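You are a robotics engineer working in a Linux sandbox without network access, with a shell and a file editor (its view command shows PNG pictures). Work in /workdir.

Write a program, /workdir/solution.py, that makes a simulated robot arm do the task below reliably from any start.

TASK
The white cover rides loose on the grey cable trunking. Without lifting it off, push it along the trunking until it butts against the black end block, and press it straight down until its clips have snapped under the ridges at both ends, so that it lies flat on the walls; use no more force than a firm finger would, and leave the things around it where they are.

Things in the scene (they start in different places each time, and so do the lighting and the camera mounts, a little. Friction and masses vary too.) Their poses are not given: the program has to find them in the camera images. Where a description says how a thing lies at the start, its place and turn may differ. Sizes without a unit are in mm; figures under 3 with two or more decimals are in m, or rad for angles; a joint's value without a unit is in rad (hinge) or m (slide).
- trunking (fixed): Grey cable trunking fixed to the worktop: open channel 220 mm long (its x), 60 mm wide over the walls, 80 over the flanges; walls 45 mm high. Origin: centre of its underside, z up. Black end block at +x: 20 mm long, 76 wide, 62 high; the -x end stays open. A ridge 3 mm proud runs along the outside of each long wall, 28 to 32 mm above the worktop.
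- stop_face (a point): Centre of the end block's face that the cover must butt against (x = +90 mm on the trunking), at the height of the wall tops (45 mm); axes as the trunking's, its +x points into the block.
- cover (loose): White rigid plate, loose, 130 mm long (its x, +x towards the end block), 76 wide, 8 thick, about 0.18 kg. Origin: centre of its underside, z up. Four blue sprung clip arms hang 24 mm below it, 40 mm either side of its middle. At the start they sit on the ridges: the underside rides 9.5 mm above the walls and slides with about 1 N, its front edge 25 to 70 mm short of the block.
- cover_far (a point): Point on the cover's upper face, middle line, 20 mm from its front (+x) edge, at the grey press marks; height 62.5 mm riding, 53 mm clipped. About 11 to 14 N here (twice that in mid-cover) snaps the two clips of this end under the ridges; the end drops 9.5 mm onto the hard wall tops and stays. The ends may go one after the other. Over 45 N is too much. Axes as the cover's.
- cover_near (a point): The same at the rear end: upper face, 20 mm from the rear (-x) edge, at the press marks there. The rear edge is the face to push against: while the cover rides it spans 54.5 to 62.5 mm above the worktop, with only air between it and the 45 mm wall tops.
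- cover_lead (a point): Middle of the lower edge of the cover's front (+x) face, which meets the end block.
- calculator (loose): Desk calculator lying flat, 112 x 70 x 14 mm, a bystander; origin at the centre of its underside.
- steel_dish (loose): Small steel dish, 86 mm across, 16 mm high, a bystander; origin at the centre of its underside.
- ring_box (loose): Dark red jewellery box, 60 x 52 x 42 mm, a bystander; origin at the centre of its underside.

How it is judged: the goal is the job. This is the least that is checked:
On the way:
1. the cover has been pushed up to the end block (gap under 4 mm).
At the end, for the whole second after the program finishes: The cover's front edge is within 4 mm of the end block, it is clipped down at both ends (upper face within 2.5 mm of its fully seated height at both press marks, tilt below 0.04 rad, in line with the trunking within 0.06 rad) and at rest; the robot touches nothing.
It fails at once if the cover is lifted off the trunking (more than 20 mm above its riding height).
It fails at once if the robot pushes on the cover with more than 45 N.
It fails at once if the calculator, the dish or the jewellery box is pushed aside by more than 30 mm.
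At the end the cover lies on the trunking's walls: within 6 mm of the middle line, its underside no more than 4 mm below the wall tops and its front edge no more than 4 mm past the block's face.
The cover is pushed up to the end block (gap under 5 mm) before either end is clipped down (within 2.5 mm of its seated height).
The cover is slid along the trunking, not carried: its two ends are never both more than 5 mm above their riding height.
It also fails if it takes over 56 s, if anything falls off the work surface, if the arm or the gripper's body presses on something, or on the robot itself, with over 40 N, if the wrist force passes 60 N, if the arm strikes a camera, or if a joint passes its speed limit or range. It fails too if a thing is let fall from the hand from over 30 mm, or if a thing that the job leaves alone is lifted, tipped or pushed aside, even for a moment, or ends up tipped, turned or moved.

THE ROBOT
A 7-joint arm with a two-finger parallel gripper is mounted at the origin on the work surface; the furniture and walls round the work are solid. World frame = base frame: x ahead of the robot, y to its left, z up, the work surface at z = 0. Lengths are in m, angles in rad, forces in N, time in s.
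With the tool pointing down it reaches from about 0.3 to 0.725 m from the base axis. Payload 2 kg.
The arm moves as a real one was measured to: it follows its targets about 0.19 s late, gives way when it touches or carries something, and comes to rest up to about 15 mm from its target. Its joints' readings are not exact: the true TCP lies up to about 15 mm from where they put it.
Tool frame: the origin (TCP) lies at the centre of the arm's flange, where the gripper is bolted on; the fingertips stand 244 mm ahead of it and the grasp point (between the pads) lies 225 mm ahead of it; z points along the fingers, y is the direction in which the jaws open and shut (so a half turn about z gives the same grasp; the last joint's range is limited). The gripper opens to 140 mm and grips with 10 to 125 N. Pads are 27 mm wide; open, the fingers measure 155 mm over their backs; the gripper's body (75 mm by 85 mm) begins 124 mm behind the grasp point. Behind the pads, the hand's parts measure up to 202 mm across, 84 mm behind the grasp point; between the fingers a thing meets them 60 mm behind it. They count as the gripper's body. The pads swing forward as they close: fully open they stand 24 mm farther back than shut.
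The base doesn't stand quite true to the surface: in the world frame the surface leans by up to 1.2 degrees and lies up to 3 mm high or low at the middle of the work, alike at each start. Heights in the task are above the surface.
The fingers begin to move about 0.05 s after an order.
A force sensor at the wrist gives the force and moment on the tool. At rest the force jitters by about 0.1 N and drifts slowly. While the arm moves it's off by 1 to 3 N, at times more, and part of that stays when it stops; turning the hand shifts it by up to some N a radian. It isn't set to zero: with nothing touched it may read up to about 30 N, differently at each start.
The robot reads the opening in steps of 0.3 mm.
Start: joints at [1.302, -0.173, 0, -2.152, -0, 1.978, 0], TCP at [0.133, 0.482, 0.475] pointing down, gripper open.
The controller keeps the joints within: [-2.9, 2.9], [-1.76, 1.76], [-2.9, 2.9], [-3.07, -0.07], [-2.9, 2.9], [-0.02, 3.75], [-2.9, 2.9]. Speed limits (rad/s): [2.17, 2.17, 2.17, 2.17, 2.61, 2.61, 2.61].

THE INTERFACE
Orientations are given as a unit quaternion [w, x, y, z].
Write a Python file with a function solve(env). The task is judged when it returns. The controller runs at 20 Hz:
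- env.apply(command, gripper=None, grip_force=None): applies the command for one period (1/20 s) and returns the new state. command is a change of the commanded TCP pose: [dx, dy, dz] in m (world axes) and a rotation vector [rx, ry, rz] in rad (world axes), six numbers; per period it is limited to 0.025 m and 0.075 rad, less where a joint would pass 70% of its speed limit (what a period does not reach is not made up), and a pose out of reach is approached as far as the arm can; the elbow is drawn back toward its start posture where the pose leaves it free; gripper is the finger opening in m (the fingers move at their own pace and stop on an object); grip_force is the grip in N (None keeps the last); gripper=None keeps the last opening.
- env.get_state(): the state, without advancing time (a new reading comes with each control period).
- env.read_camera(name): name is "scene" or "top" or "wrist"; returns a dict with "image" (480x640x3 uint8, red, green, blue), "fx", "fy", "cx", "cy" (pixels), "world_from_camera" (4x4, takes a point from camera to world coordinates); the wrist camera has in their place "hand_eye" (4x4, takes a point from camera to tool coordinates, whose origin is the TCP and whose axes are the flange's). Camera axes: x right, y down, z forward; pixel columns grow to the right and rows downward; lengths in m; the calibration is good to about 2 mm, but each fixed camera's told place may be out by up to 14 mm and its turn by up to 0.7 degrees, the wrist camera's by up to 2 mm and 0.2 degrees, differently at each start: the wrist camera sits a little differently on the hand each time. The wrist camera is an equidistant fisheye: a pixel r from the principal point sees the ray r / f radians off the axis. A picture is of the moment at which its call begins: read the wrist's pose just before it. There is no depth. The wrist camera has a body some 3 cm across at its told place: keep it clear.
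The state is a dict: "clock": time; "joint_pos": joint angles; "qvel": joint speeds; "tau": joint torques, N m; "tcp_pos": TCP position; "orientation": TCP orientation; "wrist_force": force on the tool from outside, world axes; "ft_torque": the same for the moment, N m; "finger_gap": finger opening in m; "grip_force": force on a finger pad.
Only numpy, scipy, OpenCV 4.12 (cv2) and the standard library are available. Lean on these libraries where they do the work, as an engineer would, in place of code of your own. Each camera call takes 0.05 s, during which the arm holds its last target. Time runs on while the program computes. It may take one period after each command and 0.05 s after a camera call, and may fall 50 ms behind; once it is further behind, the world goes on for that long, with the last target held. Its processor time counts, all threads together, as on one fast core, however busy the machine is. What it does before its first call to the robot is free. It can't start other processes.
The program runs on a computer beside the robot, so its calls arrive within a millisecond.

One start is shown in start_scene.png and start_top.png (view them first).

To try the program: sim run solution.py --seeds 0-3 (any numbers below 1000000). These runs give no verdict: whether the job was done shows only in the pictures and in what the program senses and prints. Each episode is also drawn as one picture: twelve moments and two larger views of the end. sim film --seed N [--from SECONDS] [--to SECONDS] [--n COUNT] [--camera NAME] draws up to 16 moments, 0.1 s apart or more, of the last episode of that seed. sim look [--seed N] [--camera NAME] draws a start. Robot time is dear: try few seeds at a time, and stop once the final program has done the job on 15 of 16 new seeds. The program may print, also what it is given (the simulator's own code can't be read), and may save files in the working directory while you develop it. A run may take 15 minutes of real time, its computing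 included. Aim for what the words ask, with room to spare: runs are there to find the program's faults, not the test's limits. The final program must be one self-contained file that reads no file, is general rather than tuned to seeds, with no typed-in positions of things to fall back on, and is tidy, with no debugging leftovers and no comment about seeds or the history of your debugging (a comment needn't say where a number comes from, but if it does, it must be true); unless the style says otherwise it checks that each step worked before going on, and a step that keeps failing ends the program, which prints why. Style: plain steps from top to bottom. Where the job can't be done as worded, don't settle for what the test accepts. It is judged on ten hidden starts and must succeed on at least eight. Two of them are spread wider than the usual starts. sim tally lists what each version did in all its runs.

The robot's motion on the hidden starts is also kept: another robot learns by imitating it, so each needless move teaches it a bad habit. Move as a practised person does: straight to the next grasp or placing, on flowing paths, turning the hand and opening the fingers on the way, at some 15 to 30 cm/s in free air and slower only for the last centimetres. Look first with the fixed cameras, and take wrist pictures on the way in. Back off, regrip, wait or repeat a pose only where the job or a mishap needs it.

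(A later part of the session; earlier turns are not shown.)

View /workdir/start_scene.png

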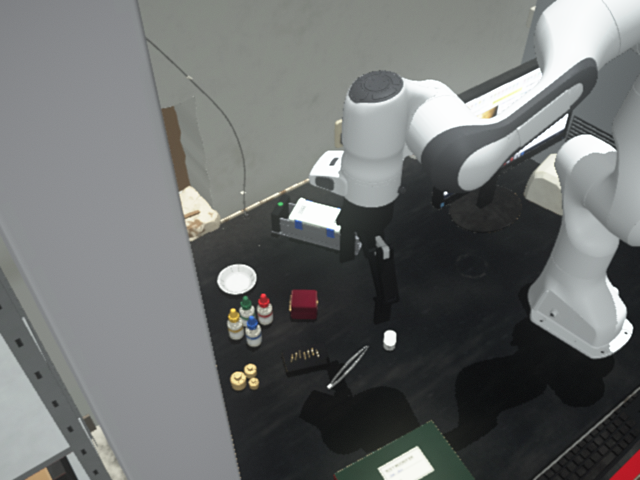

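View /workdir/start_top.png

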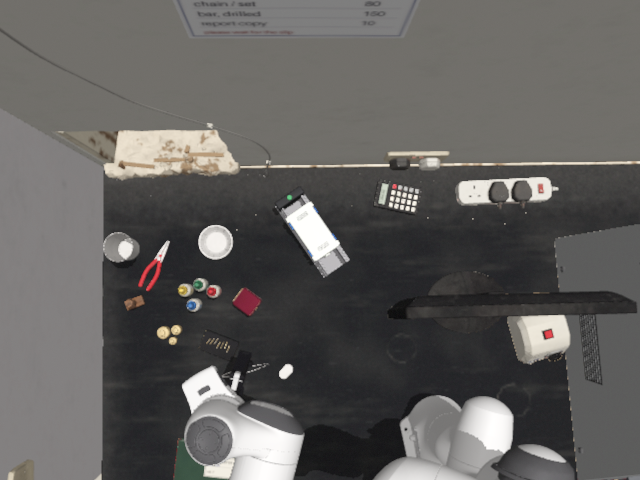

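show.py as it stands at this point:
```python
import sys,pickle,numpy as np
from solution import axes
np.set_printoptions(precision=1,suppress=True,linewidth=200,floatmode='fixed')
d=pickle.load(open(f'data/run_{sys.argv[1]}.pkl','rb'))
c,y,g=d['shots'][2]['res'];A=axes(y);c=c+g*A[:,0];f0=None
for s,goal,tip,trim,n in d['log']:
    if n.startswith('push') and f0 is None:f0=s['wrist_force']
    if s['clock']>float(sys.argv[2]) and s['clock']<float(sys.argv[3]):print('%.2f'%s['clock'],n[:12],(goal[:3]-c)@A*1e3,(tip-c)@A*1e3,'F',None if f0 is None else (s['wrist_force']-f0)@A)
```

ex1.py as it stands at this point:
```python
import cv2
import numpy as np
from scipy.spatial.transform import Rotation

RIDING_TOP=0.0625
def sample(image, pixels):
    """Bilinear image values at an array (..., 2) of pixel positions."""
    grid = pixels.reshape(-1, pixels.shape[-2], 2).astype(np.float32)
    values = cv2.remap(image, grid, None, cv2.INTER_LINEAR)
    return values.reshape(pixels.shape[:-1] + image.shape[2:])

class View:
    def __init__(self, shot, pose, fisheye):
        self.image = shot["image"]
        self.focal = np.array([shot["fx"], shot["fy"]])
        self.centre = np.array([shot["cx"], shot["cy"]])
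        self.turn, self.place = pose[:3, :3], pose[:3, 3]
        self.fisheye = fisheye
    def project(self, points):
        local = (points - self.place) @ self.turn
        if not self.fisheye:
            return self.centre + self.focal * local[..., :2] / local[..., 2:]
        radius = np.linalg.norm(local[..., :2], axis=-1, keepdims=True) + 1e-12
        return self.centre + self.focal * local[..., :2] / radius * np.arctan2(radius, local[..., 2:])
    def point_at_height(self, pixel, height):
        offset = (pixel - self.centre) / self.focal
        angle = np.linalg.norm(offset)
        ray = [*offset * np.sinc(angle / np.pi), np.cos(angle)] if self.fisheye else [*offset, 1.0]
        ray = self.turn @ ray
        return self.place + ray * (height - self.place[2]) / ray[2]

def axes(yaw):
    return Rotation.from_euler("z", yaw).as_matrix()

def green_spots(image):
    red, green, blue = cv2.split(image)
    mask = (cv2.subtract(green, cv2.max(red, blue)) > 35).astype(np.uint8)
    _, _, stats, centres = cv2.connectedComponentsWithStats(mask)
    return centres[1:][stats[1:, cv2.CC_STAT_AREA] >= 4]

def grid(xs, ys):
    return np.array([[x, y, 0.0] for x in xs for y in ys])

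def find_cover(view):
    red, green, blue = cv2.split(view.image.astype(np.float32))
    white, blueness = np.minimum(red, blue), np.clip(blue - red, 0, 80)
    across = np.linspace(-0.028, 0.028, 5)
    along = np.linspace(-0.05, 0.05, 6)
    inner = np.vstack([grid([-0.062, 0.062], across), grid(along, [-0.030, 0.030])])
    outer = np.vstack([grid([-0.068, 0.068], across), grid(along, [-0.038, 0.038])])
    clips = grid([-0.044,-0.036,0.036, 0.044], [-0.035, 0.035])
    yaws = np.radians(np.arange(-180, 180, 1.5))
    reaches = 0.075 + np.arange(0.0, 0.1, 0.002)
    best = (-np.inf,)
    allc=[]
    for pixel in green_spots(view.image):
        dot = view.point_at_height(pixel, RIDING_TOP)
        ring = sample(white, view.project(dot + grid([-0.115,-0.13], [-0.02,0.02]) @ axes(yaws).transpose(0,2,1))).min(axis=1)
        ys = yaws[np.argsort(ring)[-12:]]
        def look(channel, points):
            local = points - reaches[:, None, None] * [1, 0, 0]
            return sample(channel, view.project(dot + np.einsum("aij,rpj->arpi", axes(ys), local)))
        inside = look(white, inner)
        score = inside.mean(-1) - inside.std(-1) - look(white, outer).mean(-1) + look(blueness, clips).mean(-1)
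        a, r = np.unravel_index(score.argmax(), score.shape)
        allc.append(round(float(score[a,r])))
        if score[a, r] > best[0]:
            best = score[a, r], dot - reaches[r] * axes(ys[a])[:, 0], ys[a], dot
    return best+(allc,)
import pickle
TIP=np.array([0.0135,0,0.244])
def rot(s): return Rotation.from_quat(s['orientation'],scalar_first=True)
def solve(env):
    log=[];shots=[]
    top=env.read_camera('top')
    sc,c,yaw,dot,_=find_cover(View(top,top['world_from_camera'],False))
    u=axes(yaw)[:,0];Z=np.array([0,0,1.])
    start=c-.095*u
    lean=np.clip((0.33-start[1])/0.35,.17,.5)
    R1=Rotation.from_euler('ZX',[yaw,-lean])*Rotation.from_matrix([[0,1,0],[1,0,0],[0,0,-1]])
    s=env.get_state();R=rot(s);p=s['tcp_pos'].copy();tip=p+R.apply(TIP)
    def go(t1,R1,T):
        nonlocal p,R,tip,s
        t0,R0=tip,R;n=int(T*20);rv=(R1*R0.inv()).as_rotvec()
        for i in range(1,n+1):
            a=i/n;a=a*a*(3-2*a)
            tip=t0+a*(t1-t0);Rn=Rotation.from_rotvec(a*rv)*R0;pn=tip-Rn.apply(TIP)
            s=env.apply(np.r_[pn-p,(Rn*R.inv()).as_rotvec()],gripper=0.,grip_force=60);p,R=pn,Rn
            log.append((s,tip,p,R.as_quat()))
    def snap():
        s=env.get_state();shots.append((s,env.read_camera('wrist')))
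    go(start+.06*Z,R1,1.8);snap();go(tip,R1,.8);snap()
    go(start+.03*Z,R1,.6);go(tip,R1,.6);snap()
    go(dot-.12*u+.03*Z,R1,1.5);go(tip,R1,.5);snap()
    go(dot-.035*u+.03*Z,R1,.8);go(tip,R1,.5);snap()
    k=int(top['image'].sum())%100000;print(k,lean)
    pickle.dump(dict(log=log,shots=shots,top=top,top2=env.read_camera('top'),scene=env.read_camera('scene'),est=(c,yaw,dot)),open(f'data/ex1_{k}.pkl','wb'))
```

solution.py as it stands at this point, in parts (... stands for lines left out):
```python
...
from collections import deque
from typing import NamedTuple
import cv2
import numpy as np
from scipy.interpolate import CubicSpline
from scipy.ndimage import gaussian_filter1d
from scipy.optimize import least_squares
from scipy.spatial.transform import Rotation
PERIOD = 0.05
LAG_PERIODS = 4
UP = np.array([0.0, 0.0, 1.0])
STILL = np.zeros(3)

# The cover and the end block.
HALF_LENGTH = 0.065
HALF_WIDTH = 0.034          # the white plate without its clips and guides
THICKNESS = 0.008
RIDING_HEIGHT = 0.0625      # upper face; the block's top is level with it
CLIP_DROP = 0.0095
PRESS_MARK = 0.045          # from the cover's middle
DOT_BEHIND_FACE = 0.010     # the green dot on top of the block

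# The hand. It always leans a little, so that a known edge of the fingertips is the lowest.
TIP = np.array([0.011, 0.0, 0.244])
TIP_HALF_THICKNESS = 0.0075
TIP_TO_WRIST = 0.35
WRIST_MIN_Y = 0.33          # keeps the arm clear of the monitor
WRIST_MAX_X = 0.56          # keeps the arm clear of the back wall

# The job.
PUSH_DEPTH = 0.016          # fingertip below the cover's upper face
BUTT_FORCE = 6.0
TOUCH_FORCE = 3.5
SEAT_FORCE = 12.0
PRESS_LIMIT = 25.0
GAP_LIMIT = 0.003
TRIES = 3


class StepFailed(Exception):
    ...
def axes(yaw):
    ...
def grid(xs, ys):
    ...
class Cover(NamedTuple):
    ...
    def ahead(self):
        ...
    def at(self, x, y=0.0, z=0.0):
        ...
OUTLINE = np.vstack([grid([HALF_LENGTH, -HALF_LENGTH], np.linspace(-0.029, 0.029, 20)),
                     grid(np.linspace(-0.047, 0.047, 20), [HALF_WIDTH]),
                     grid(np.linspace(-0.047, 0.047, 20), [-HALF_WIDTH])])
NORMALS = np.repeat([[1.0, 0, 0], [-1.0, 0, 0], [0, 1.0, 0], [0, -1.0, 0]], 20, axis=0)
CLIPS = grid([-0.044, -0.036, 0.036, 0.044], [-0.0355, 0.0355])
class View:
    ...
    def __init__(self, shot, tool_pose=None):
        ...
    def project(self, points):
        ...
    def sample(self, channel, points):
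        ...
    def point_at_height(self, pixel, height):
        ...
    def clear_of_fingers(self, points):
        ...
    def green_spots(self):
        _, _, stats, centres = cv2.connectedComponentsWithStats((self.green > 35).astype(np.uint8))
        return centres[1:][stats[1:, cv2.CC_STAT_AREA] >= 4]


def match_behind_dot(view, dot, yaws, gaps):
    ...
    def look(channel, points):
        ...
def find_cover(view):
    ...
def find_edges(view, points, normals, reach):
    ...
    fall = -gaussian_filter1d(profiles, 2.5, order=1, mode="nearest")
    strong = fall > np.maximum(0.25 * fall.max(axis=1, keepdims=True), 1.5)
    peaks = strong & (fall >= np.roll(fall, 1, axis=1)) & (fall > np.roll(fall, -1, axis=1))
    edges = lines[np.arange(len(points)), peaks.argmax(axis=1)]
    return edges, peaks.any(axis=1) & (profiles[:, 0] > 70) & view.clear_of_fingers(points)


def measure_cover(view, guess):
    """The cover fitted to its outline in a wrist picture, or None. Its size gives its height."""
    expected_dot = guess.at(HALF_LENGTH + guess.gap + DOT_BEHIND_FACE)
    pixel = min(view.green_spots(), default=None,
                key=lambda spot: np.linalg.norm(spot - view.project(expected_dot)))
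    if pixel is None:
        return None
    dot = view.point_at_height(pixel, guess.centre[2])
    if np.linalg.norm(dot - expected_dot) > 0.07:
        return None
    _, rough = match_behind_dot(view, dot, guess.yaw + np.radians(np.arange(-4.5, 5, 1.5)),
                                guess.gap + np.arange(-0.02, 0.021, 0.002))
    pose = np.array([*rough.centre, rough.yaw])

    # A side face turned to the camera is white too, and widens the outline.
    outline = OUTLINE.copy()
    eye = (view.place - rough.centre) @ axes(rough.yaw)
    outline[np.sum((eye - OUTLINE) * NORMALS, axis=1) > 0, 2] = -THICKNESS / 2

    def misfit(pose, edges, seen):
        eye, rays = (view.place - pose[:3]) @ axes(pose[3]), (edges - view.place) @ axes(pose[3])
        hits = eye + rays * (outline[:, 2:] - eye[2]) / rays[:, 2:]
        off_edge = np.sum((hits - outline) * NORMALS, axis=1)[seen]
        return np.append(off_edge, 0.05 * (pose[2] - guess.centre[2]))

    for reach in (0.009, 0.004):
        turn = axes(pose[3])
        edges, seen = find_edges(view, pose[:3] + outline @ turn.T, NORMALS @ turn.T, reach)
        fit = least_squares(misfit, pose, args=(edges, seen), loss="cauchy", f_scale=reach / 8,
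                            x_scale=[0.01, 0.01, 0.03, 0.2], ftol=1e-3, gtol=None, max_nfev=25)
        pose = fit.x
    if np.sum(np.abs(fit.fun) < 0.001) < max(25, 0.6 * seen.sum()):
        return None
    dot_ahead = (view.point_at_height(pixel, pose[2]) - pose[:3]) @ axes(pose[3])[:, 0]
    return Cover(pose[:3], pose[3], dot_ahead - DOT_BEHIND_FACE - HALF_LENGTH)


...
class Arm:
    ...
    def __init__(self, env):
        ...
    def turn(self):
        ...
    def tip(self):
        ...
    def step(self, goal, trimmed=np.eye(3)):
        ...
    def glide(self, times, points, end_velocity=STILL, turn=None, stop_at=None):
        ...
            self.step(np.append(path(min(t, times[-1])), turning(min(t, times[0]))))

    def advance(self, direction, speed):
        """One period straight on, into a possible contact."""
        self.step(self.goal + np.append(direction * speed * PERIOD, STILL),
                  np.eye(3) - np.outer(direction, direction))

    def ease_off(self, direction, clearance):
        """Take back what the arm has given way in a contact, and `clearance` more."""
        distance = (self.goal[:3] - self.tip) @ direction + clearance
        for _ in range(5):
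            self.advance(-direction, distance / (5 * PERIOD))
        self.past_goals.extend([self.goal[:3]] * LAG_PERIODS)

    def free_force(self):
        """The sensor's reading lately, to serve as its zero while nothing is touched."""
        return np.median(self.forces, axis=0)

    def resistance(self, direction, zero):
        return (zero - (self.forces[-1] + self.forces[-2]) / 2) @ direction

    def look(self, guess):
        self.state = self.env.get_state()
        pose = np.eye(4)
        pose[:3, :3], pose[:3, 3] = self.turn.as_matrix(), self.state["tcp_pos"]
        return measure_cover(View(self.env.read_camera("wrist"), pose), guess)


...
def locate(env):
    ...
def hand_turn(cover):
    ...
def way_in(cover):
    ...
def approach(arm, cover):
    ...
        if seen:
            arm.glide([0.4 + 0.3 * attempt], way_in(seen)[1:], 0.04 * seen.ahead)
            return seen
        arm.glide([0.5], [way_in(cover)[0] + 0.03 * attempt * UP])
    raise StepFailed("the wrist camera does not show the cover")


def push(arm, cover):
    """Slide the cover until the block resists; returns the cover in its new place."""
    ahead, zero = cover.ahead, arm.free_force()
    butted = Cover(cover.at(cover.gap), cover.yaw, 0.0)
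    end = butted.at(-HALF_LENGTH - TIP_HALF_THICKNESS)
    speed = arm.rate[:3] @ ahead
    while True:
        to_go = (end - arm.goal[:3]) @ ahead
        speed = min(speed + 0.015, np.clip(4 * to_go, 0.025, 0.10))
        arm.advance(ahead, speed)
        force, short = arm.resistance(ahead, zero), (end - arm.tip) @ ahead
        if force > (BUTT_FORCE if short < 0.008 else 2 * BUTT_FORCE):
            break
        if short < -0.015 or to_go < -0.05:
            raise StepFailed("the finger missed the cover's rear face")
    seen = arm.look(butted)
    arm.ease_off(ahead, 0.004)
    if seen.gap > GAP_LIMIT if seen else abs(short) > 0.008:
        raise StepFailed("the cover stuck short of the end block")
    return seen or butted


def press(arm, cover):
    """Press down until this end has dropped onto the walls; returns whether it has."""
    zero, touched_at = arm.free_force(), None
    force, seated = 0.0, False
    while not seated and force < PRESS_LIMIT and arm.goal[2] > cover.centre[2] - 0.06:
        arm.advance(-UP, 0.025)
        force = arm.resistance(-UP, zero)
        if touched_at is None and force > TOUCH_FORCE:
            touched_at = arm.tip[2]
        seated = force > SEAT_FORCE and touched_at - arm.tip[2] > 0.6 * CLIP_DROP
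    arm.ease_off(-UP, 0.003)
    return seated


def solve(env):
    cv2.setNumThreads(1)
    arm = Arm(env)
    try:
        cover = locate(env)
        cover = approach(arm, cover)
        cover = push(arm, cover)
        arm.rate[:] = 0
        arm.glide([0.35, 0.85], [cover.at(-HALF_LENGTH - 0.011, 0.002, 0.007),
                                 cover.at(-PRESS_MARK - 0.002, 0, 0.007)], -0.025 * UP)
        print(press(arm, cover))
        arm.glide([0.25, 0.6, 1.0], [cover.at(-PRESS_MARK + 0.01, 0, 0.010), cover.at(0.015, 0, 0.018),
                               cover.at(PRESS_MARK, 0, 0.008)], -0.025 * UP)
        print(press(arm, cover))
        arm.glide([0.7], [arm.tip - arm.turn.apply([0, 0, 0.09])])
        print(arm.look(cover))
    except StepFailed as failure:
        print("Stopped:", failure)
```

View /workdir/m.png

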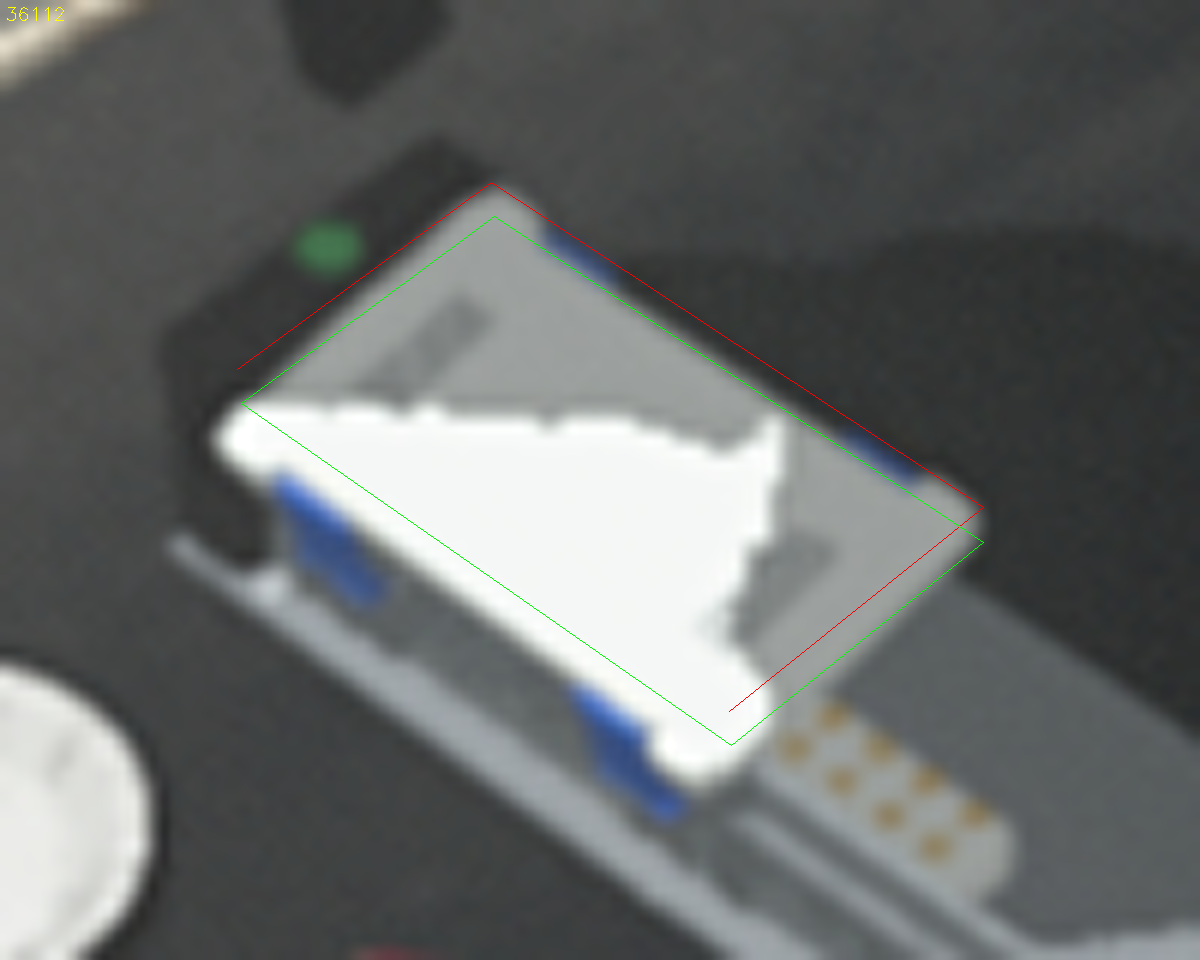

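```bash
cd /workdir; python3 - <<'E'
s=open('solution.py').read()
a=s.index('def press(');
s=s[:a]+'''def press(arm, cover):
    """Press down until this end has dropped onto the walls; returns whether it has."""
    zero, touched_at = arm.free_force(), None
    force, seated = 0.0, False
    while not seated and force < PRESS_LIMIT and arm.goal[2] > cover.centre[2] - 0.09:
        arm.advance(-UP, 0.04)
        force = arm.resistance(-UP, zero)
        if touched_at is None and force > TOUCH_FORCE:
            touched_at = arm.tip[2]
        seated = force > SEAT_FORCE and touched_at - arm.tip[2] > 0.4 * CLIP_DROP
    arm.ease_off(-UP, 0.003)
    return seated


def solve(env):
    cv2.setNumThreads(1)
    arm = Arm(env)
    try:
        cover = locate(env)
        cover = approach(arm, cover)
        cover = push(arm, cover)
        arm.glide([0.35, 0.85], [cover.at(-HALF_LENGTH - 0.014, 0.002, 0.006),
                                 cover.at(-PRESS_MARK + 0.003, 0, 0.004)], -0.04 * UP)
        print(press(arm, cover))
        arm.glide([0.45, 0.9], [cover.at(0, 0, 0.010),
                               cover.at(PRESS_MARK-.003, 0, 0.004)], -0.04 * UP)
        print(press(arm, cover))
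        arm.glide([0.7], [arm.tip - arm.turn.apply([0, 0, 0.09])])
        print(arm.look(cover))
        #PROBE
    except StepFailed as failure:
        print("Stopped:", failure)
'''
s=s.replace('TOUCH_FORCE = 3.5','TOUCH_FORCE = 2.2').replace('SEAT_FORCE = 12.0','SEAT_FORCE = 14.0')
s=s.replace("    return seen or butted","    return Cover(butted.at(-short), cover.yaw, 0.0)")
open('solution.py','w').write(s)
open('probe.py','w').write(s.replace('#PROBE','''env.read_camera('scene')
        for x,y in ((.04,-.022),(-.04,-.022),(-.04,.022),(.04,.022)):
            arm.glide([.6,1.2],[cover.at(x,y,.012),cover.at(x,y,0)],-.02*UP)
            z=arm.free_force();r=[]
            while arm.resistance(-UP,z)<26:
                arm.advance(-UP,.03);r.append((round(float(arm.resistance(-UP,z)),1),round(float(arm.tip[2]-cover.centre[2])*1e3,1)))
            print(x,y,r[::3]);arm.ease_off(-UP,.003);arm.rate[2]=.05
        arm.glide([0.9], [cover.at(.042,0,-.009) - arm.turn.apply([0, 0, 0.085])]);arm.look(cover)
''')+open('harness.txt').read())
E
sim run probe.py --seeds 0-1; python3 show.py 98177 2.8 9.5
```

```text
seed 0: ran (24.9 s)
  peaks (forces smoothed over 0.04 s; joint_speed as a share of its limit): {'wrist_N': 30.37, 'joint_speed': 0.31}
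  printed:
    look t=0.95 cpu=0.008 ([421.0, 384.1, 69.2], 8.9, 35.4)
    look t=1.40 cpu=0.008 ([420.9, 383.3, 65.4], 9.3, 36.1)
    look t=3.45 cpu=0.008 ([449.9, 388.4, 67.8], 9.4, 0.8)
    True
    True
    look t=8.60 cpu=0.008 ([454.1, 384.9, 52.4], 8.8, 1.6)
    Cover(centre=array([0.45410587, 0.38486723, 0.05236522]), yaw=np.float64(0.15336504938961104), gap=np.float64(0.0016015081497911393))
    0.04 -0.022 [(0.3, 0.6), (0.5, 0.5), (0.5, -1.8), (0.3, -6.5), (5.7, -11.7), (5.7, -11.7), (7.4, -11.8), (10.0, -11.9), (12.5, -12.0), (15.2, -12.1), (17.9, -12.2), (20.5, -12.3), (23.1, -12.3), (25.8, -12.4)]
    -0.04 -0.022 [(0.2, 7.9), (-0.2, 5.0), (-0.1, 0.6), (0.3, -4.3), (0.3, -8.9), (3.3, -12.1), (6.4, -12.1), (9.0, -12.3), (12.2, -12.4), (15.3, -12.5), (18.4, -12.6), (21.7, -12.7), (24.7, -12.8)]
    -0.04 0.022 [(-0.1, 6.0), (-0.3, 1.8), (0.4, -2.0), (-0.1, -6.2), (-0.5, -10.8), (4.3, -12.8), (5.6, -12.9), (8.3, -13.0), (11.4, -13.1), (14.1, -13.2), (16.9, -13.3), (19.8, -13.3), (22.6, -13.4), (25.3, -13.5)]
    0.04 0.022 [(0.0, 1.4), (-0.1, -1.0), (-0.2, -4.2), (0.0, -7.6), (-0.2, -11.5), (4.7, -12.3), (7.1, -12.5), (10.0, -12.6), (12.8, -12.8), (15.7, -12.9), (18.6, -13.0), (21.3, -13.1), (23.6, -13.2), (25.8, -13.3)]
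    look t=23.50 cpu=0.008 ([453.4, 385.1, 52.5], 8.8, 2.7)
    key 36112
seed 1: ran (25.75 s)
  peaks (forces smoothed over 0.04 s; joint_speed as a share of its limit): {'wrist_N': 30.17, 'joint_speed': 0.41}
  printed:
    look t=1.20 cpu=0.008 ([431.7, 297.0, 66.5], 35.7, 58.6)
    look t=1.65 cpu=0.004 ([429.1, 296.8, 66.3], 35.9, 58.4)
    look t=4.05 cpu=0.008 ([472.1, 330.4, 64.1], 35.9, 1.7)
    True
    True
    look t=9.40 cpu=0.008 ([475.3, 326.5, 53.6], 35.6, 1.9)
    Cover(centre=array([0.47528468, 0.32654678, 0.05363265]), yaw=np.float64(0.6214779516547038), gap=np.float64(0.0018959315317249592))
    0.04 -0.022 [(0.3, -0.9), (0.6, -1.0), (0.7, -2.4), (0.3, -6.5), (6.7, -11.4), (6.1, -11.2), (8.1, -11.3), (10.3, -11.4), (12.7, -11.5), (14.9, -11.6), (17.5, -11.7), (20.2, -11.8), (22.8, -11.9), (25.6, -12.0)]
    -0.04 -0.022 [(0.6, 8.2), (0.4, 5.4), (-0.7, 0.7), (-0.1, -4.3), (0.2, -8.9), (8.1, -11.0), (7.4, -11.1), (9.8, -11.2), (13.2, -11.3), (16.3, -11.4), (19.2, -11.5), (22.7, -11.6), (25.7, -11.7)]
    -0.04 0.022 [(0.3, 9.6), (0.2, 6.3), (0.5, 2.2), (0.4, -1.9), (0.5, -6.1), (0.5, -10.9), (7.0, -11.7), (8.3, -11.8), (10.8, -11.9), (13.4, -12.1), (16.3, -12.2), (19.5, -12.2), (22.0, -12.3), (25.0, -12.4)]
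    0.04 0.022 [(-0.2, 3.3), (0.0, 0.4), (0.5, -2.8), (0.4, -6.2), (0.6, -10.4), (5.5, -11.9), (6.2, -12.0), (9.1, -12.1), (11.7, -12.2), (14.1, -12.4), (16.8, -12.5), (19.3, -12.5), (22.0, -12.6), (24.2, -12.7)]
    look t=24.35 cpu=0.008 ([475.6, 326.7, 53.1], 35.6, 1.9)
    key 98177
seed 0 drawn, picture: /workdir/pics/film_9_0.png
seed 1 drawn, picture: /workdir/pics/film_9_1.png
2 run
2.85 push/advance [-103.7    5.0  -16.0] [-131.3    2.7  -12.5] F [ 0.0 -0.4  0.4]
2.90 push/advance [-98.7   5.0 -16.0] [-126.3    2.6  -12.2] F [-0.8  0.7  0.1]
2.95 push/advance [-93.7   5.0 -16.0] [-121.4    2.6  -12.2] F [-1.4  0.5  0.2]
3.00 push/advance [-89.5   5.0 -16.0] [-116.3    2.8  -12.4] F [-1.3  0.2  0.1]
3.05 push/advance [-86.1   5.0 -16.0] [-111.2    3.0  -12.7] F [-0.9 -0.8 -0.2]
3.10 push/advance [-83.4   5.0 -16.0] [-106.0    3.2  -13.1] F [-0.5  0.0  0.3]
3.15 push/advance [-81.2   5.0 -16.0] [-101.1    3.4  -13.5] F [ 0.4 -0.0  1.4]
3.20 push/advance [-79.5   5.0 -16.0] [-96.5   3.5 -14.0] F [ 0.9 -0.6 -0.1]
3.25 push/advance [-78.1   5.0 -16.0] [-92.6   3.6 -14.6] F [ 1.1  0.2 -0.2]
3.30 push/advance [-76.8   5.0 -16.0] [-89.3   3.7 -15.3] F [-0.1  0.3  0.4]
3.35 push/advance [-75.6   5.0 -16.0] [-86.6   3.9 -16.0] F [-1.1  0.0  0.4]
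3.40 push/advance [-74.3   5.0 -16.0] [-84.5   4.0 -16.7] F [-0.2 -0.3  1.0]
3.45 push/advance [-73.1   5.0 -16.0] [-82.7   4.1 -17.3] F [-0.1  0.4  1.2]
3.50 push/advance [-71.8   5.0 -16.0] [-81.1   4.3 -17.7] F [-0.2  0.3  0.3]
3.55 push/advance [-70.6   5.0 -16.0] [-79.7   4.4 -18.0] F [0.3 0.3 0.1]
3.60 push/advance [-69.3   5.0 -16.0] [-78.2   4.5 -18.1] F [-0.0 -0.1 -0.2]
3.65 push/advance [-68.1   5.0 -16.0] [-77.9   4.3 -18.4] F [-2.7 -0.1  1.5]
3.70 push/advance [-66.8   5.0 -16.0] [-78.0   4.3 -18.7] F [-3.3 -0.1  1.9]
3.75 push/advance [-65.6   5.0 -16.0] [-78.0   4.3 -18.7] F [-2.9 -0.2  1.9]
3.80 push/advance [-64.3   5.0 -16.0] [-77.9   4.3 -18.7] F [-3.2 -0.1  1.3]
3.85 push/advance [-63.1   5.0 -16.0] [-77.9   4.2 -18.7] F [-3.6  0.3  1.4]
3.90 push/advance [-61.8   5.0 -16.0] [-77.9   4.2 -18.7] F [-4.5  0.5  1.7]
3.95 push/advance [-60.6   5.0 -16.0] [-77.9   4.2 -18.7] F [-4.8  0.2  1.4]
4.00 push/advance [-59.3   5.0 -16.0] [-77.9   4.2 -18.7] F [-5.0  0.4  1.8]
4.05 push/advance [-58.1   5.0 -16.0] [-77.8   4.2 -18.6] F [-5.4  0.6  1.9]
4.15 ease_off/adv [-62.8   5.0 -16.0] [-77.8   4.1 -18.6] F [-6.0  0.2  2.2]
4.20 ease_off/adv [-67.6   5.0 -16.0] [-77.9   4.1 -18.7] F [-5.9  0.2  2.5]
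4.25 ease_off/adv [-72.3   5.0 -16.0] [-78.0   4.1 -18.7] F [-5.5 -0.4  2.1]
4.30 ease_off/adv [-77.1   5.0 -16.0] [-78.0   4.2 -18.7] F [-5.0 -0.2  2.5]
4.35 ease_off/adv [-81.8   5.0 -16.0] [-78.2   4.2 -18.9] F [-3.3  0.1  2.8]
4.40 solve/glide [-85.9   4.9 -15.2] [-78.5   4.3 -19.0] F [-0.9 -0.1  1.3]
4.45 solve/glide [-88.6   4.6 -12.9] [-79.0   4.7 -19.1] F [ 0.4  0.2 -0.0]
4.50 solve/glide [-90.0   4.2  -9.6] [-79.9   5.2 -19.1] F [1.0 0.3 0.3]
4.55 solve/glide [-90.2   3.7  -5.7] [-81.4   5.9 -19.0] F [ 1.3 -0.2 -0.1]
4.60 solve/glide [-89.2   3.1  -1.5] [-82.9   6.5 -18.2] F [ 0.6 -0.3 -0.2]
4.65 solve/glide [-87.3   2.5   2.5] [-83.7   7.0 -16.5] F [ 0.1 -0.7 -0.1]
4.70 solve/glide [-84.3   2.0   6.0] [-83.5   7.3 -13.9] F [-0.2 -0.8 -1.3]
4.75 solve/glide [-80.6   1.5   8.6] [-82.2   7.4 -10.4] F [0.7 0.2 0.3]
4.80 solve/glide [-76.2   1.1  10.4] [-80.9   7.1  -6.4] F [0.7 0.3 0.8]
4.85 solve/glide [-71.4   0.8  11.3] [-79.8   6.4  -2.5] F [ 0.7 -0.2  0.7]
4.90 solve/glide [-66.5   0.6  11.6] [-78.4   5.5   1.4] F [-0.3  0.3  0.5]
4.95 solve/glide [-61.6   0.4  11.3] [-76.3   4.4   4.9] F [-1.3 -0.3  0.2]
5.00 solve/glide [-57.1   0.2  10.5] [-73.5   3.4   8.1] F [-0.5 -0.1  0.8]
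5.05 solve/glide [-53.2   0.1   9.3] [-70.4   2.4  10.9] F [-0.6  0.6  0.4]
5.10 solve/glide [-50.1   0.0   7.7] [-67.1   1.7  13.4] F [0.7 0.5 0.5]
5.15 solve/glide [-48.1   0.0   6.0] [-63.7   1.1  15.2] F [ 0.4 -0.3  1.4]
5.20 solve/glide [-47.3  -0.0   4.0] [-60.4   0.7  16.0] F [0.3 0.3 1.2]
5.25 press/advanc [-47.3  -0.0   2.0] [-57.4   0.4  15.8] F [ 0.9  0.7 -0.2]
5.30 press/advanc [-47.3  -0.0   0.0] [-55.3   0.0  14.6] F [ 0.3 -0.2  1.1]
5.35 press/advanc [-47.3  -0.0  -2.0] [-54.2  -0.4  12.6] F [ 0.0 -0.5  0.8]
5.40 press/advanc [-47.3  -0.0  -4.0] [-53.8  -0.6  10.0] F [ 0.0 -0.3  0.0]
5.45 press/advanc [-47.3  -0.0  -6.0] [-54.0  -0.9   7.2] F [ 0.6 -0.2 -0.0]
5.50 press/advanc [-47.3  -0.0  -8.0] [-54.5  -1.0   4.5] F [ 0.0 -0.3  0.2]
5.55 press/advanc [-47.3  -0.0 -10.0] [-55.0  -1.1   2.0] F [ 1.0 -0.5  0.4]
5.60 press/advanc [-47.3  -0.0 -12.0] [-55.5  -1.2  -0.3] F [ 0.5  0.8 -0.4]
5.65 press/advanc [-47.3  -0.0 -14.0] [-55.8  -1.3  -2.2] F [-0.3  0.2  1.7]
5.70 press/advanc [-47.3  -0.0 -16.0] [-55.6  -1.2  -3.3] F [-2.2  0.3  5.1]
5.75 press/advanc [-47.3  -0.0 -18.0] [-55.5  -1.2  -3.7] F [-2.8  0.7  6.9]
5.80 press/advanc [-47.3  -0.0 -20.0] [-55.5  -1.2  -3.8] F [-3.1  0.2  7.0]
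5.85 press/advanc [-47.3  -0.0 -22.0] [-55.6  -1.2  -3.9] F [-3.1  0.3  7.7]
5.90 press/advanc [-47.3  -0.0 -24.0] [-55.5  -1.1  -4.3] F [-0.6  1.7  3.0]
5.95 press/advanc [-47.3  -0.0 -26.0] [-55.5  -0.7  -5.7] F [-1.8  1.8  3.7]
6.00 press/advanc [-47.3  -0.0 -28.0] [-55.5  -0.1  -7.8] F [-3.3 -0.6 10.8]
6.05 press/advanc [-47.3  -0.0 -30.0] [-55.3  -0.4  -9.6] F [-1.4 -3.1  9.2]
6.10 press/advanc [-47.3  -0.0 -32.0] [-54.5  -1.1 -10.4] F [-7.1  1.4 15.1]
6.15 press/advanc [-47.3  -0.0 -34.0] [-54.5  -1.1 -10.4] F [-7.8  0.4 14.6]
6.20 ease_off/adv [-47.3  -0.0 -28.7] [-54.5  -1.1 -10.4] F [-7.9  0.6 14.7]
6.25 ease_off/adv [-47.3  -0.0 -23.4] [-54.5  -1.1 -10.4] F [-8.0  0.4 14.8]
6.30 ease_off/adv [-47.3  -0.0 -18.0] [-54.5  -1.1 -10.4] F [-7.8  0.2 14.1]
6.35 ease_off/adv [-47.3  -0.0 -12.7] [-54.5  -1.1 -10.2] F [-7.0  0.2  9.8]
6.40 ease_off/adv [-47.3  -0.0  -7.4] [-54.5  -1.1  -9.9] F [-5.6  0.2  6.3]
6.45 solve/glide [-46.6  -0.0  -2.6] [-54.2  -1.0  -9.6] F [-2.1 -0.3  1.3]
6.50 solve/glide [-44.5   0.0   1.2] [-52.4  -0.8  -8.4] F [-0.2 -0.8 -1.1]
6.55 solve/glide [-41.1  -0.0   4.1] [-49.1  -0.3  -6.2] F [0.6 1.1 0.2]
6.60 solve/glide [-36.7  -0.0   6.3] [-45.0   0.3  -3.2] F [ 0.3  0.4 -0.9]
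6.65 solve/glide [-31.5  -0.0   7.9] [-40.9   0.9   0.3] F [-0.2 -0.4  0.0]
6.70 solve/glide [-25.6  -0.0   8.9] [-37.0   1.2   4.1] F [-2.4 -0.5  0.9]
6.75 solve/glide [-19.1  -0.0   9.5] [-33.0   1.3   7.8] F [ 0.4 -0.2  0.9]
6.80 solve/glide [-12.3   0.0   9.8] [-28.6   1.4  11.1] F [-0.0  1.1 -1.0]
6.85 solve/glide [-5.3 -0.0 10.0] [-23.8   1.4  13.8] F [ 0.4  0.8 -0.2]
6.90 solve/glide [ 1.6 -0.0 10.1] [-18.7   1.3  15.8] F [-0.0 -0.0  0.0]
6.95 solve/glide [ 8.4 -0.0 10.1] [-13.2   1.1  17.1] F [-0.8  1.3  1.2]
7.00 solve/glide [14.9 -0.0  9.9] [-7.4  1.0 17.7] F [-0.2  0.0  0.6]
7.05 solve/glide [20.8 -0.0  9.6] [-1.4  0.7 17.7] F [ 0.9 -0.5 -0.2]
7.10 solve/glide [26.1 -0.0  9.1] [ 4.6  0.6 17.3] F [0.1 0.9 0.8]
7.15 solve/glide [30.4 -0.0  8.3] [10.6  0.4 16.5] F [1.1 1.7 0.6]
7.20 solve/glide [33.8 -0.0  7.2] [16.5  0.2 15.5] F [ 0.1  0.9 -0.3]
7.25 solve/glide [35.9  0.0  5.8] [22.0  0.0 14.1] F [ 0.3 -0.0  0.0]
7.30 solve/glide [36.7 -0.0  4.0] [26.9 -0.1 12.6] F [-0.1 -0.7 -0.3]
7.35 press/advanc [36.7 -0.0  2.0] [31.2 -0.1 10.7] F [-0.4  0.3  0.9]
7.40 press/advanc [36.7 -0.0  0.0] [34.6 -0.2  8.5] F [ 0.6 -0.4  0.5]
7.45 press/advanc [36.7 -0.0 -2.0] [36.8 -0.3  6.0] F [1.3 0.2 1.1]
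7.50 press/advanc [36.7 -0.0 -4.0] [37.7 -0.4  3.3] F [0.6 0.0 1.1]
7.55 press/advanc [36.7 -0.0 -6.0] [37.9 -0.5  0.7] F [-0.0 -0.1  0.1]
7.60 press/advanc [36.7 -0.0 -8.0] [37.5 -0.6 -1.7] F [ 0.7  0.2 -0.2]
7.65 press/advanc [ 36.7  -0.0 -10.0] [37.5 -0.7 -3.3] F [ 0.1 -0.3  4.3]
7.70 press/advanc [ 36.7  -0.0 -12.0] [37.8 -0.6 -3.6] F [ 0.6 -0.2  0.8]
7.75 press/advanc [ 36.7  -0.0 -14.0] [37.4 -0.7 -4.5] F [ 0.2 -0.6  1.6]
7.80 press/advanc [ 36.7  -0.0 -16.0] [36.8 -0.7 -6.0] F [-0.0  0.1  1.7]
7.85 press/advanc [ 36.7  -0.0 -18.0] [35.9 -0.8 -7.9] F [0.2 1.1 0.3]
7.90 press/advanc [ 36.7  -0.0 -20.0] [ 34.9  -1.0 -10.1] F [0.2 0.1 0.5]
7.95 press/advanc [ 36.7  -0.0 -22.0] [ 34.6  -1.0 -11.7] F [-2.8 -0.2 13.4]
8.00 press/advanc [ 36.7  -0.0 -24.0] [ 34.9  -1.0 -11.5] F [-3.0  0.4  8.0]
8.05 press/advanc [ 36.7  -0.0 -26.0] [ 34.8  -0.9 -11.5] F [-3.0  0.1  7.7]
8.10 press/advanc [ 36.7  -0.0 -28.0] [ 34.8  -1.0 -11.6] F [-3.2 -0.2  8.2]
8.15 press/advanc [ 36.7  -0.0 -30.0] [ 34.8  -1.0 -11.6] F [-3.2 -0.1  9.5]
8.20 press/advanc [ 36.7  -0.0 -32.0] [ 34.8  -1.0 -11.7] F [-3.1  0.0 10.1]
8.25 press/advanc [ 36.7  -0.0 -34.0] [ 34.8  -1.0 -11.7] F [-3.5  0.0 11.3]
8.30 press/advanc [ 36.7  -0.0 -36.0] [ 34.7  -1.0 -11.8] F [-3.6  0.1 12.5]
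8.35 press/advanc [ 36.7  -0.0 -38.0] [ 34.7  -1.0 -11.8] F [-3.7  0.1 13.4]
8.40 press/advanc [ 36.7  -0.0 -40.0] [ 34.7  -1.0 -11.9] F [-3.6  0.1 14.5]
8.45 press/advanc [ 36.7  -0.0 -42.0] [ 34.7  -1.0 -11.9] F [-3.7  0.3 15.2]
8.50 ease_off/adv [ 36.7  -0.0 -35.4] [ 34.7  -1.0 -12.0] F [-3.7  0.2 16.5]
8.55 ease_off/adv [ 36.7  -0.0 -28.8] [ 34.7  -1.0 -12.0] F [-3.9  0.5 16.8]
8.60 ease_off/adv [ 36.7  -0.0 -22.1] [ 34.8  -1.0 -11.9] F [-4.8  0.6 14.7]
8.65 ease_off/adv [ 36.7  -0.0 -15.5] [ 34.9  -1.0 -11.7] F [-5.4  0.3 12.9]
8.70 ease_off/adv [36.7 -0.0 -8.9] [ 35.0  -1.0 -11.6] F [-5.0  0.3  9.5]
8.75 solve/glide [36.6  0.3 -2.0] [ 35.0  -0.9 -11.4] F [-3.7 -0.2  5.8]
8.80 solve/glide [36.5  1.1  5.5] [ 35.3  -0.9 -11.1] F [-0.1 -0.4  0.1]
8.85 solve/glide [36.4  2.3 13.4] [ 36.6  -0.6 -10.0] F [-0.4 -0.7 -0.2]
8.90 solve/glide [36.3  3.9 21.4] [39.1  0.0 -7.9] F [-0.6 -0.1 -1.5]
8.95 solve/glide [36.1  5.7 29.5] [41.4  0.7 -4.5] F [ 0.1  0.3 -1.6]
9.00 solve/glide [35.9  7.7 37.5] [43.2  1.5  0.3] F [ 0.2 -0.4 -1.5]
9.05 solve/glide [35.7  9.7 45.2] [44.5  2.5  6.5] F [ 1.6 -0.9 -1.3]
9.10 solve/glide [35.5 11.8 52.3] [45.4  3.9 13.9] F [-0.0 -0.7 -0.7]
9.15 solve/glide [35.3 13.8 58.9] [46.0  5.5 22.1] F [ 0.8 -0.1  0.8]
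9.20 solve/glide [35.1 15.6 64.6] [46.2  7.4 30.9] F [ 1.7 -0.2  1.3]
9.25 solve/glide [35.0 17.2 69.4] [46.0  9.5 39.7] F [ 1.6 -0.2  1.1]
9.30 solve/glide [34.9 18.4 73.0] [45.7 11.7 48.2] F [1.8 0.4 0.8]
9.35 solve/glide [34.8 19.2 75.3] [45.1 13.8 56.0] F [-0.5 -0.2  1.1]
9.40 solve/glide [34.8 19.5 76.1] [44.5 15.8 62.8] F [0.2 1.0 0.1]
```

```bash
cd /workdir; python3 show.py 36112 4.8 7.9 | grep press; python3 - <<'E'
import pickle,numpy as np
from solution import *
np.set_printoptions(precision=1,suppress=True)
for k in (36112,98177):
    L=pickle.load(open(f'data/run_{k}.pkl','rb'))['log']
    for i in range(1,len(L)):
        if L[i][4].startswith('ease') and not L[i-1][4].startswith('ease') and not L[i-1][4].startswith('push'):
            j=i-1
            while L[j-1][4]==L[i-1][4]:j-=1
            m=lambda key,a,b:np.mean([l[0][key] for l in L[a:b]],0)
            F=m('wrist_force',i-1,i+2)-m('wrist_force',j+2,j+6);M=m('ft_torque',i-1,i+2)-m('ft_torque',j+2,j+6)
            R=Rotation.from_quat(np.roll(L[i][0]['orientation'],-1)).inv();F=R.apply(F);M=R.apply(M)
            print(k,F,'x',1e3*(.244*F[0]-M[1])/F[2],'y',1e3*(M[0]+.244*F[1])/F[2],L[i][0]['finger_gap'])
E
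```

```text
4.85 press/advanc [-46.5  -0.0  -6.0] [-50.6  -1.7   6.4] F [ 1.2 -1.1  0.0]
4.90 press/advanc [-46.5  -0.0  -8.0] [-51.2  -2.4   3.9] F [ 1.4 -0.7  0.5]
4.95 press/advanc [-46.5  -0.0 -10.0] [-51.9  -2.8   1.6] F [ 1.3 -0.0  0.1]
5.00 press/advanc [-46.5  -0.0 -12.0] [-52.6  -3.0  -0.6] F [ 1.1 -0.7  0.2]
5.05 press/advanc [-46.5  -0.0 -14.0] [-53.2  -3.2  -2.6] F [ 0.9 -0.4  1.4]
5.10 press/advanc [-46.5  -0.0 -16.0] [-53.4  -3.1  -3.9] F [-0.3 -0.2  3.5]
5.15 press/advanc [-46.5  -0.0 -18.0] [-53.1  -2.5  -4.3] F [-1.1 -0.6  4.2]
5.20 press/advanc [-46.5  -0.0 -20.0] [-53.0  -2.1  -4.6] F [-1.3 -1.2  5.3]
5.25 press/advanc [-46.5  -0.0 -22.0] [-53.1  -1.8  -4.8] F [-1.0 -1.5  6.3]
5.30 press/advanc [-46.5  -0.0 -24.0] [-53.1  -1.6  -5.1] F [0.2 0.0 2.7]
5.35 press/advanc [-46.5  -0.0 -26.0] [-53.1  -1.2  -6.2] F [-0.5  0.8  4.5]
5.40 press/advanc [-46.5  -0.0 -28.0] [-53.3  -0.7  -8.0] F [-0.7  0.6  2.8]
5.45 press/advanc [-46.5  -0.0 -30.0] [-53.1  -0.7  -9.6] F [ 0.2 -1.4  3.8]
5.50 press/advanc [-46.5  -0.0 -32.0] [-53.0  -1.8 -11.3] F [-2.5 -1.4 14.5]
5.55 press/advanc [-46.5  -0.0 -34.0] [-52.6  -1.7 -11.3] F [-5.5 -3.3 12.8]
5.60 press/advanc [-46.5  -0.0 -36.0] [-52.7  -1.6 -11.3] F [-5.1 -3.9 12.8]
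5.65 press/advanc [-46.5  -0.0 -38.0] [-52.6  -1.7 -11.3] F [-5.3 -3.1 13.6]
5.70 press/advanc [-46.5  -0.0 -40.0] [-52.7  -1.7 -11.4] F [-5.2 -3.4 14.6]
5.75 press/advanc [-46.5  -0.0 -42.0] [-52.7  -1.7 -11.4] F [-5.0 -3.5 15.4]
6.95 press/advanc [37.5  0.0  2.0] [34.5 -1.6  9.4] F [ 1.1 -0.3  1.3]
7.00 press/advanc [37.5  0.0  0.0] [37.8 -1.5  7.4] F [1.6 0.0 0.7]
7.05 press/advanc [37.5  0.0 -2.0] [39.8 -1.5  5.1] F [ 1.5 -0.9  0.9]
7.10 press/advanc [37.5  0.0 -4.0] [40.7 -1.5  2.7] F [1.6 0.2 1.0]
7.15 press/advanc [37.5  0.0 -6.0] [40.6 -1.5  0.3] F [1.5 0.5 1.3]
7.20 press/advanc [37.5  0.0 -8.0] [40.1 -1.5 -1.9] F [0.9 0.2 0.4]
7.25 press/advanc [ 37.5   0.0 -10.0] [40.0 -1.3 -3.3] F [ 1.2 -0.0  3.3]
7.30 press/advanc [ 37.5   0.0 -12.0] [40.2 -1.0 -3.5] F [ 0.6 -0.7  4.2]
7.35 press/advanc [ 37.5   0.0 -14.0] [40.1 -0.9 -3.6] F [ 1.1 -0.9  4.3]
7.40 press/advanc [ 37.5   0.0 -16.0] [40.0 -0.9 -3.6] F [ 1.0 -1.1  4.9]
7.45 press/advanc [ 37.5   0.0 -18.0] [40.0 -0.9 -3.8] F [ 1.5 -0.8  5.4]
7.50 press/advanc [ 37.5   0.0 -20.0] [39.7 -0.9 -4.4] F [ 2.2 -0.1  3.0]
7.55 press/advanc [ 37.5   0.0 -22.0] [38.9 -1.0 -6.3] F [2.2 0.5 1.2]
7.60 press/advanc [ 37.5   0.0 -24.0] [37.5 -1.3 -9.3] F [1.3 0.3 0.2]
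7.65 press/advanc [ 37.5   0.0 -26.0] [ 36.4  -1.4 -12.5] F [-1.0 -1.7 30.9]
36112 [ -4.9  -6.3 -15.2] x -31.21228034561786 y -42.44855079370611 -0.0
36112 [ -3.5  -2.1 -14. ] x -20.63276239295163 y -13.363634857497054 -0.0
36112 [ -8.7  -9.  -25.8] x -22.918200088727808 y -43.99286200044168 -0.0
36112 [ -5.6  -7.  -26.1] x -7.930153170984603 y -35.67218899338444 -0.0
36112 [ -9.  -10.4 -25.8] x -27.855157120456468 y -43.54607370740564 -0.0
36112 [ -9.9  -2.1 -25.5] x -33.04403848890498 y -12.38610312352739 -0.0
98177 [ -2.5  -8.1 -14.2] x -19.252543065104685 y -72.57996262604401 -0.0
98177 [ -3.3  -4.4 -15.3] x -1.3235282836287754 y -38.34766404919269 -0.0
98177 [ -5.2  -8.7 -25.8] x -2.968449458462456 y -39.40937192815856 -0.0
98177 [ -2.1  -9.6 -27.8] x 12.751469406935382 y -39.07962352563558 -0.0
98177 [ -4.7 -10.7 -26.9] x 5.057033301928419 y -36.36792641345563 -0.0
98177 [ -7.4  -6.3 -25.8] x -15.320004119527459 y -37.513681699635875 -0.0
```

```bash
cd /workdir; python3 - <<'E'
s=open('solution.py').read()
a=s.index('def push(');
s=s[:a]+'''def push(arm, cover):
    """Slide the cover until the block resists; returns it in its new place, with the gap left."""
    ahead, zero = cover.ahead, arm.free_force()
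    end = cover.at(cover.gap - HALF_LENGTH - TIP_HALF_THICKNESS)
    speed, resisted, to_go = arm.rate[:3] @ ahead, False, np.inf
    while not resisted and to_go > -0.04:
        to_go = (end - arm.goal[:3]) @ ahead
        speed = min(speed + 0.015, np.clip(5 * to_go, 0.03, 0.10))
        arm.advance(ahead, speed)
        short = (end - arm.tip) @ ahead
        resisted = arm.resistance(ahead, zero) > (BUTT_FORCE if short < 0.012 else 2 * BUTT_FORCE)
    felt = Cover(cover.at(cover.gap - short), cover.yaw, short if short > 0.012 else 0.0)
    seen = arm.look(felt)
    arm.ease_off(ahead)
    if not resisted:
        return cover
    return felt._replace(gap=seen.gap) if seen else felt


def withdraw(arm):
    """Draw the fingers back along their axis, far enough for the wrist camera to see the cover."""
    arm.glide([0.7], [arm.tip - arm.turn.apply([0, 0, 0.1])])


def slide_to_block(arm, cover):
    for _ in range(TRIES):
        cover = push(arm, approach(arm, cover))
        if cover.gap < GAP_LIMIT:
            return cover
        withdraw(arm)
    raise StepFailed("the cover does not reach the end block")


def press(arm, top, felt_before):
    """Press down on a face expected at `top`; returns its riding height and how far it dropped.

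    Creeps until the clips give, waits while the end drops so that it lands softly, then firms
    up, because one clip of a pair may still be hanging on its ridge.
    """
    zero, speed = arm.free_force(), PRESS_SPEED
    heights = deque([arm.tip[2]], maxlen=2)
    riding, drop = top if felt_before else None, 0.0
    while arm.goal[2] > top - 0.09 and arm.tip[2] > top - 0.025:
        arm.advance(-UP, speed)
        heights.append(arm.tip[2])
        force = arm.resistance(-UP, zero)
        if riding is None and force > TOUCH_FORCE:
            riding = heights[0]
        if riding is not None:
            drop = riding - heights[1]
        if force > (SEAT_FORCE if drop > FULL_DROP else PRESS_LIMIT):
            break
        if drop > 0.002 and heights[0] - heights[1] > 0.001:
            speed = 0.0
        else:
            speed = 2.4 * PRESS_SPEED if drop > LEAST_DROP and force > 7 else PRESS_SPEED
    arm.ease_off(-UP)
    return top if riding is None else riding, drop if force > SEAT_FORCE else 0.0


def clip_down(arm, cover, mark, via, felt_before):
    """Hop by way of `via` onto the press mark and snap that end down.

    Returns the cover at the riding height that the finger felt.
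    """
    for _ in range(TRIES):
        arm.glide([0.4, 0.85], [via, cover.at(mark, 0, 0.003)], -PRESS_SPEED * UP)
        riding, drop = press(arm, cover.centre[2], felt_before)
        cover = cover._replace(centre=np.append(cover.centre[:2], riding))
        if drop > LEAST_DROP:
            return cover
        via, felt_before = cover.at(mark, 0, 0.008), True
    withdraw(arm)
    raise StepFailed(f"the clips at the {'front' if mark > 0 else 'rear'} end do not snap")


def inspect(arm, cover):
    """Let go, and see that the cover has stayed down and against the block."""
    withdraw(arm)
    seated = cover._replace(centre=cover.at(0, 0, -CLIP_DROP))
    for _ in range(TRIES):
        seen = arm.look(seated, dot_above=CLIP_DROP)
        if seen and seen.gap < GAP_LIMIT and seen.centre[2] < cover.centre[2] - CLIP_DROP / 3:
            return seen
    raise StepFailed("the last pictures do not show the cover down and against the block")


def solve(env):
    cv2.setNumThreads(1)
    arm = Arm(env)
    try:
        cover = locate(env)
        cover = slide_to_block(arm, cover)
        over_rear_edge = cover.at(-HALF_LENGTH - 0.010, 0, 0.007)
        cover = clip_down(arm, cover, -PRESS_SPOT, over_rear_edge, felt_before=False)
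        over_middle = cover.at(-0.004, 0, 0.011)
        cover = clip_down(arm, cover, PRESS_SPOT, over_middle, felt_before=True)
        cover = inspect(arm, cover)
        print(f"Done: both ends clipped down, {1000 * max(cover.gap, 0):.1f} mm from the block.")
    except StepFailed as failure:
        print("Stopped:", failure)
'''
def rep(a,b):
    global s
    assert a in s,a
    s=s.replace(a,b)
rep('''TOUCH_FORCE = 2.2
SEAT_FORCE = 14.0
PRESS_LIMIT = 25.0
''','''PRESS_SPOT = 0.042          # from the cover's middle, on the press marks
PRESS_SPEED = 0.025
TOUCH_FORCE = 2.0
SEAT_FORCE = 18.0           # ends a press that has gone down by FULL_DROP
PRESS_LIMIT = 26.0          # ends any other
FULL_DROP = 0.007
LEAST_DROP = 0.0045         # with less, the clips have not snapped
''')
rep("PRESS_MARK = 0.045          # from the cover's middle\n","")
rep('''def ease_off(self, direction, clearance):
        """Take back what the arm has given way in a contact, and `clearance` more."""''','''def ease_off(self, direction):
        """Take back what the arm has given way in a contact, and a little more."""''')
rep("direction + clearance","direction + 0.003")
rep('''        return (zero - (self.forces[-1] + self.forces[-2]) / 2) @ direction''','''        """The force against `direction` that has lasted for two readings."""
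        return min((zero - self.forces[i]) @ direction for i in (-1, -2))''')
rep("def look(self, guess):","def look(self, guess, dot_above=0.0):")
rep("pose), guess)","pose), guess, dot_above)")
rep('''def measure_cover(view, guess):
    """The cover fitted to its outline in a wrist picture, or None. Its size gives its height."""''','''def measure_cover(view, guess, dot_above):
    """The cover fitted to its outline in a wrist picture, or None.

    Its size gives its height. `dot_above` is how far the block's top stands above the cover.
    """''')
rep('''    dot_ahead = (view.point_at_height(pixel, pose[2]) - pose[:3]) @ axes(pose[3])[:, 0]
''','''    dot = view.point_at_height(pixel, pose[2] + dot_above)
    dot_ahead = (dot - pose[:3]) @ axes(pose[3])[:, 0]
''')
rep("self.green > 35","self.green > 25")
open('solution.py','w').write(s)
E
cat >> harness.txt <<'E'
_press=press
def press(arm,top,fb):
    n=len(LOG);z=arm.free_force();r=_press(arm,top,fb)
    F=np.array([l[0]['wrist_force']-z for l in LOG[n:]]);h=np.array([l[2][2] for l in LOG[n:]])
    print('press riding-top %.1f drop %.1f snapF %.1f maxF %.1f riding %.1f'%(1e3*(r[0]-top),1e3*r[1],F[h>r[0]-.004,2].max(initial=0),np.linalg.norm(F,axis=1).max(),r[0]*1e3));return r
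E
cat solution.py harness.txt > dev.py; sim run dev.py --seeds 2-3;sim run dev.py --seeds 5; sim run dev.py --seeds 7
```

```text
seed 2: stopped at 0.10 s: the program stopped with an error, or used up its computing time (0.1 s)
  peaks (forces smoothed over 0.04 s; joint_speed as a share of its limit): {'wrist_N': 0.05, 'joint_speed': 0.0}
  printed:
    Traceback (most recent call last):
      File "/workdir/dev.py", line 452, in solve
        try: _solve(Env(env))
             ~~~~~~^^^^^^^^^^
      File "/workdir/dev.py", line 425, in solve
        cover = slide_to_block(arm, cover)
      File "/workdir/dev.py", line 359, in slide_to_block
        cover = push(arm, approach(arm, cover))
                          ~~~~~~~~^^^^^^^^^^^^
      File "/workdir/dev.py", line 319, in approach
        turn = hand_turn(cover)
      File "/workdir/dev.py", line 304, in hand_turn
        start, end = cover.at(-HALF_LENGTH - 0.03), cover.at(PRESS_MARK + cover.gap)
                                                             ^^^^^^^^^^
    NameError: name 'PRESS_MARK' is not defined
    key 1476
seed 3: stopped at 0.10 s: the program stopped with an error, or used up its computing time (0.1 s)
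  peaks (forces smoothed over 0.04 s; joint_speed as a share of its limit): {'wrist_N': 0.05, 'joint_speed': 0.0}
  printed:
    Traceback (most recent call last):
      File "/workdir/dev.py", line 452, in solve
        try: _solve(Env(env))
             ~~~~~~^^^^^^^^^^
      File "/workdir/dev.py", line 425, in solve
        cover = slide_to_block(arm, cover)
      File "/workdir/dev.py", line 359, in slide_to_block
        cover = push(arm, approach(arm, cover))
                          ~~~~~~~~^^^^^^^^^^^^
      File "/workdir/dev.py", line 319, in approach
        turn = hand_turn(cover)
      File "/workdir/dev.py", line 304, in hand_turn
        start, end = cover.at(-HALF_LENGTH - 0.03), cover.at(PRESS_MARK + cover.gap)
                                                             ^^^^^^^^^^
    NameError: name 'PRESS_MARK' is not defined
    key 9101
2 run
seed 5: stopped at 0.10 s: the program stopped with an error, or used up its computing time (0.1 s)
  peaks (forces smoothed over 0.04 s; joint_speed as a share of its limit): {'wrist_N': 0.05, 'joint_speed': 0.0}
  printed:
    Traceback (most recent call last):
      File "/workdir/dev.py", line 452, in solve
        try: _solve(Env(env))
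             ~~~~~~^^^^^^^^^^
      File "/workdir/dev.py", line 425, in solve
        cover = slide_to_block(arm, cover)
      File "/workdir/dev.py", line 359, in slide_to_block
        cover = push(arm, approach(arm, cover))
                          ~~~~~~~~^^^^^^^^^^^^
      File "/workdir/dev.py", line 319, in approach
        turn = hand_turn(cover)
      File "/workdir/dev.py", line 304, in hand_turn
        start, end = cover.at(-HALF_LENGTH - 0.03), cover.at(PRESS_MARK + cover.gap)
                                                             ^^^^^^^^^^
    NameError: name 'PRESS_MARK' is not defined
    key 48505
1 run
seed 7: stopped at 0.10 s: the program stopped with an error, or used up its computing time (0.1 s)
  peaks (forces smoothed over 0.04 s; joint_speed as a share of its limit): {'wrist_N': 0.05, 'joint_speed': 0.0}
  printed:
    Traceback (most recent call last):
      File "/workdir/dev.py", line 452, in solve
        try: _solve(Env(env))
             ~~~~~~^^^^^^^^^^
      File "/workdir/dev.py", line 425, in solve
        cover = slide_to_block(arm, cover)
      File "/workdir/dev.py", line 359, in slide_to_block
        cover = push(arm, approach(arm, cover))
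                          ~~~~~~~~^^^^^^^^^^^^
      File "/workdir/dev.py", line 319, in approach
        turn = hand_turn(cover)
      File "/workdir/dev.py", line 304, in hand_turn
        start, end = cover.at(-HALF_LENGTH - 0.03), cover.at(PRESS_MARK + cover.gap)
                                                             ^^^^^^^^^^
    NameError: name 'PRESS_MARK' is not defined
    key 51919
1 run
```

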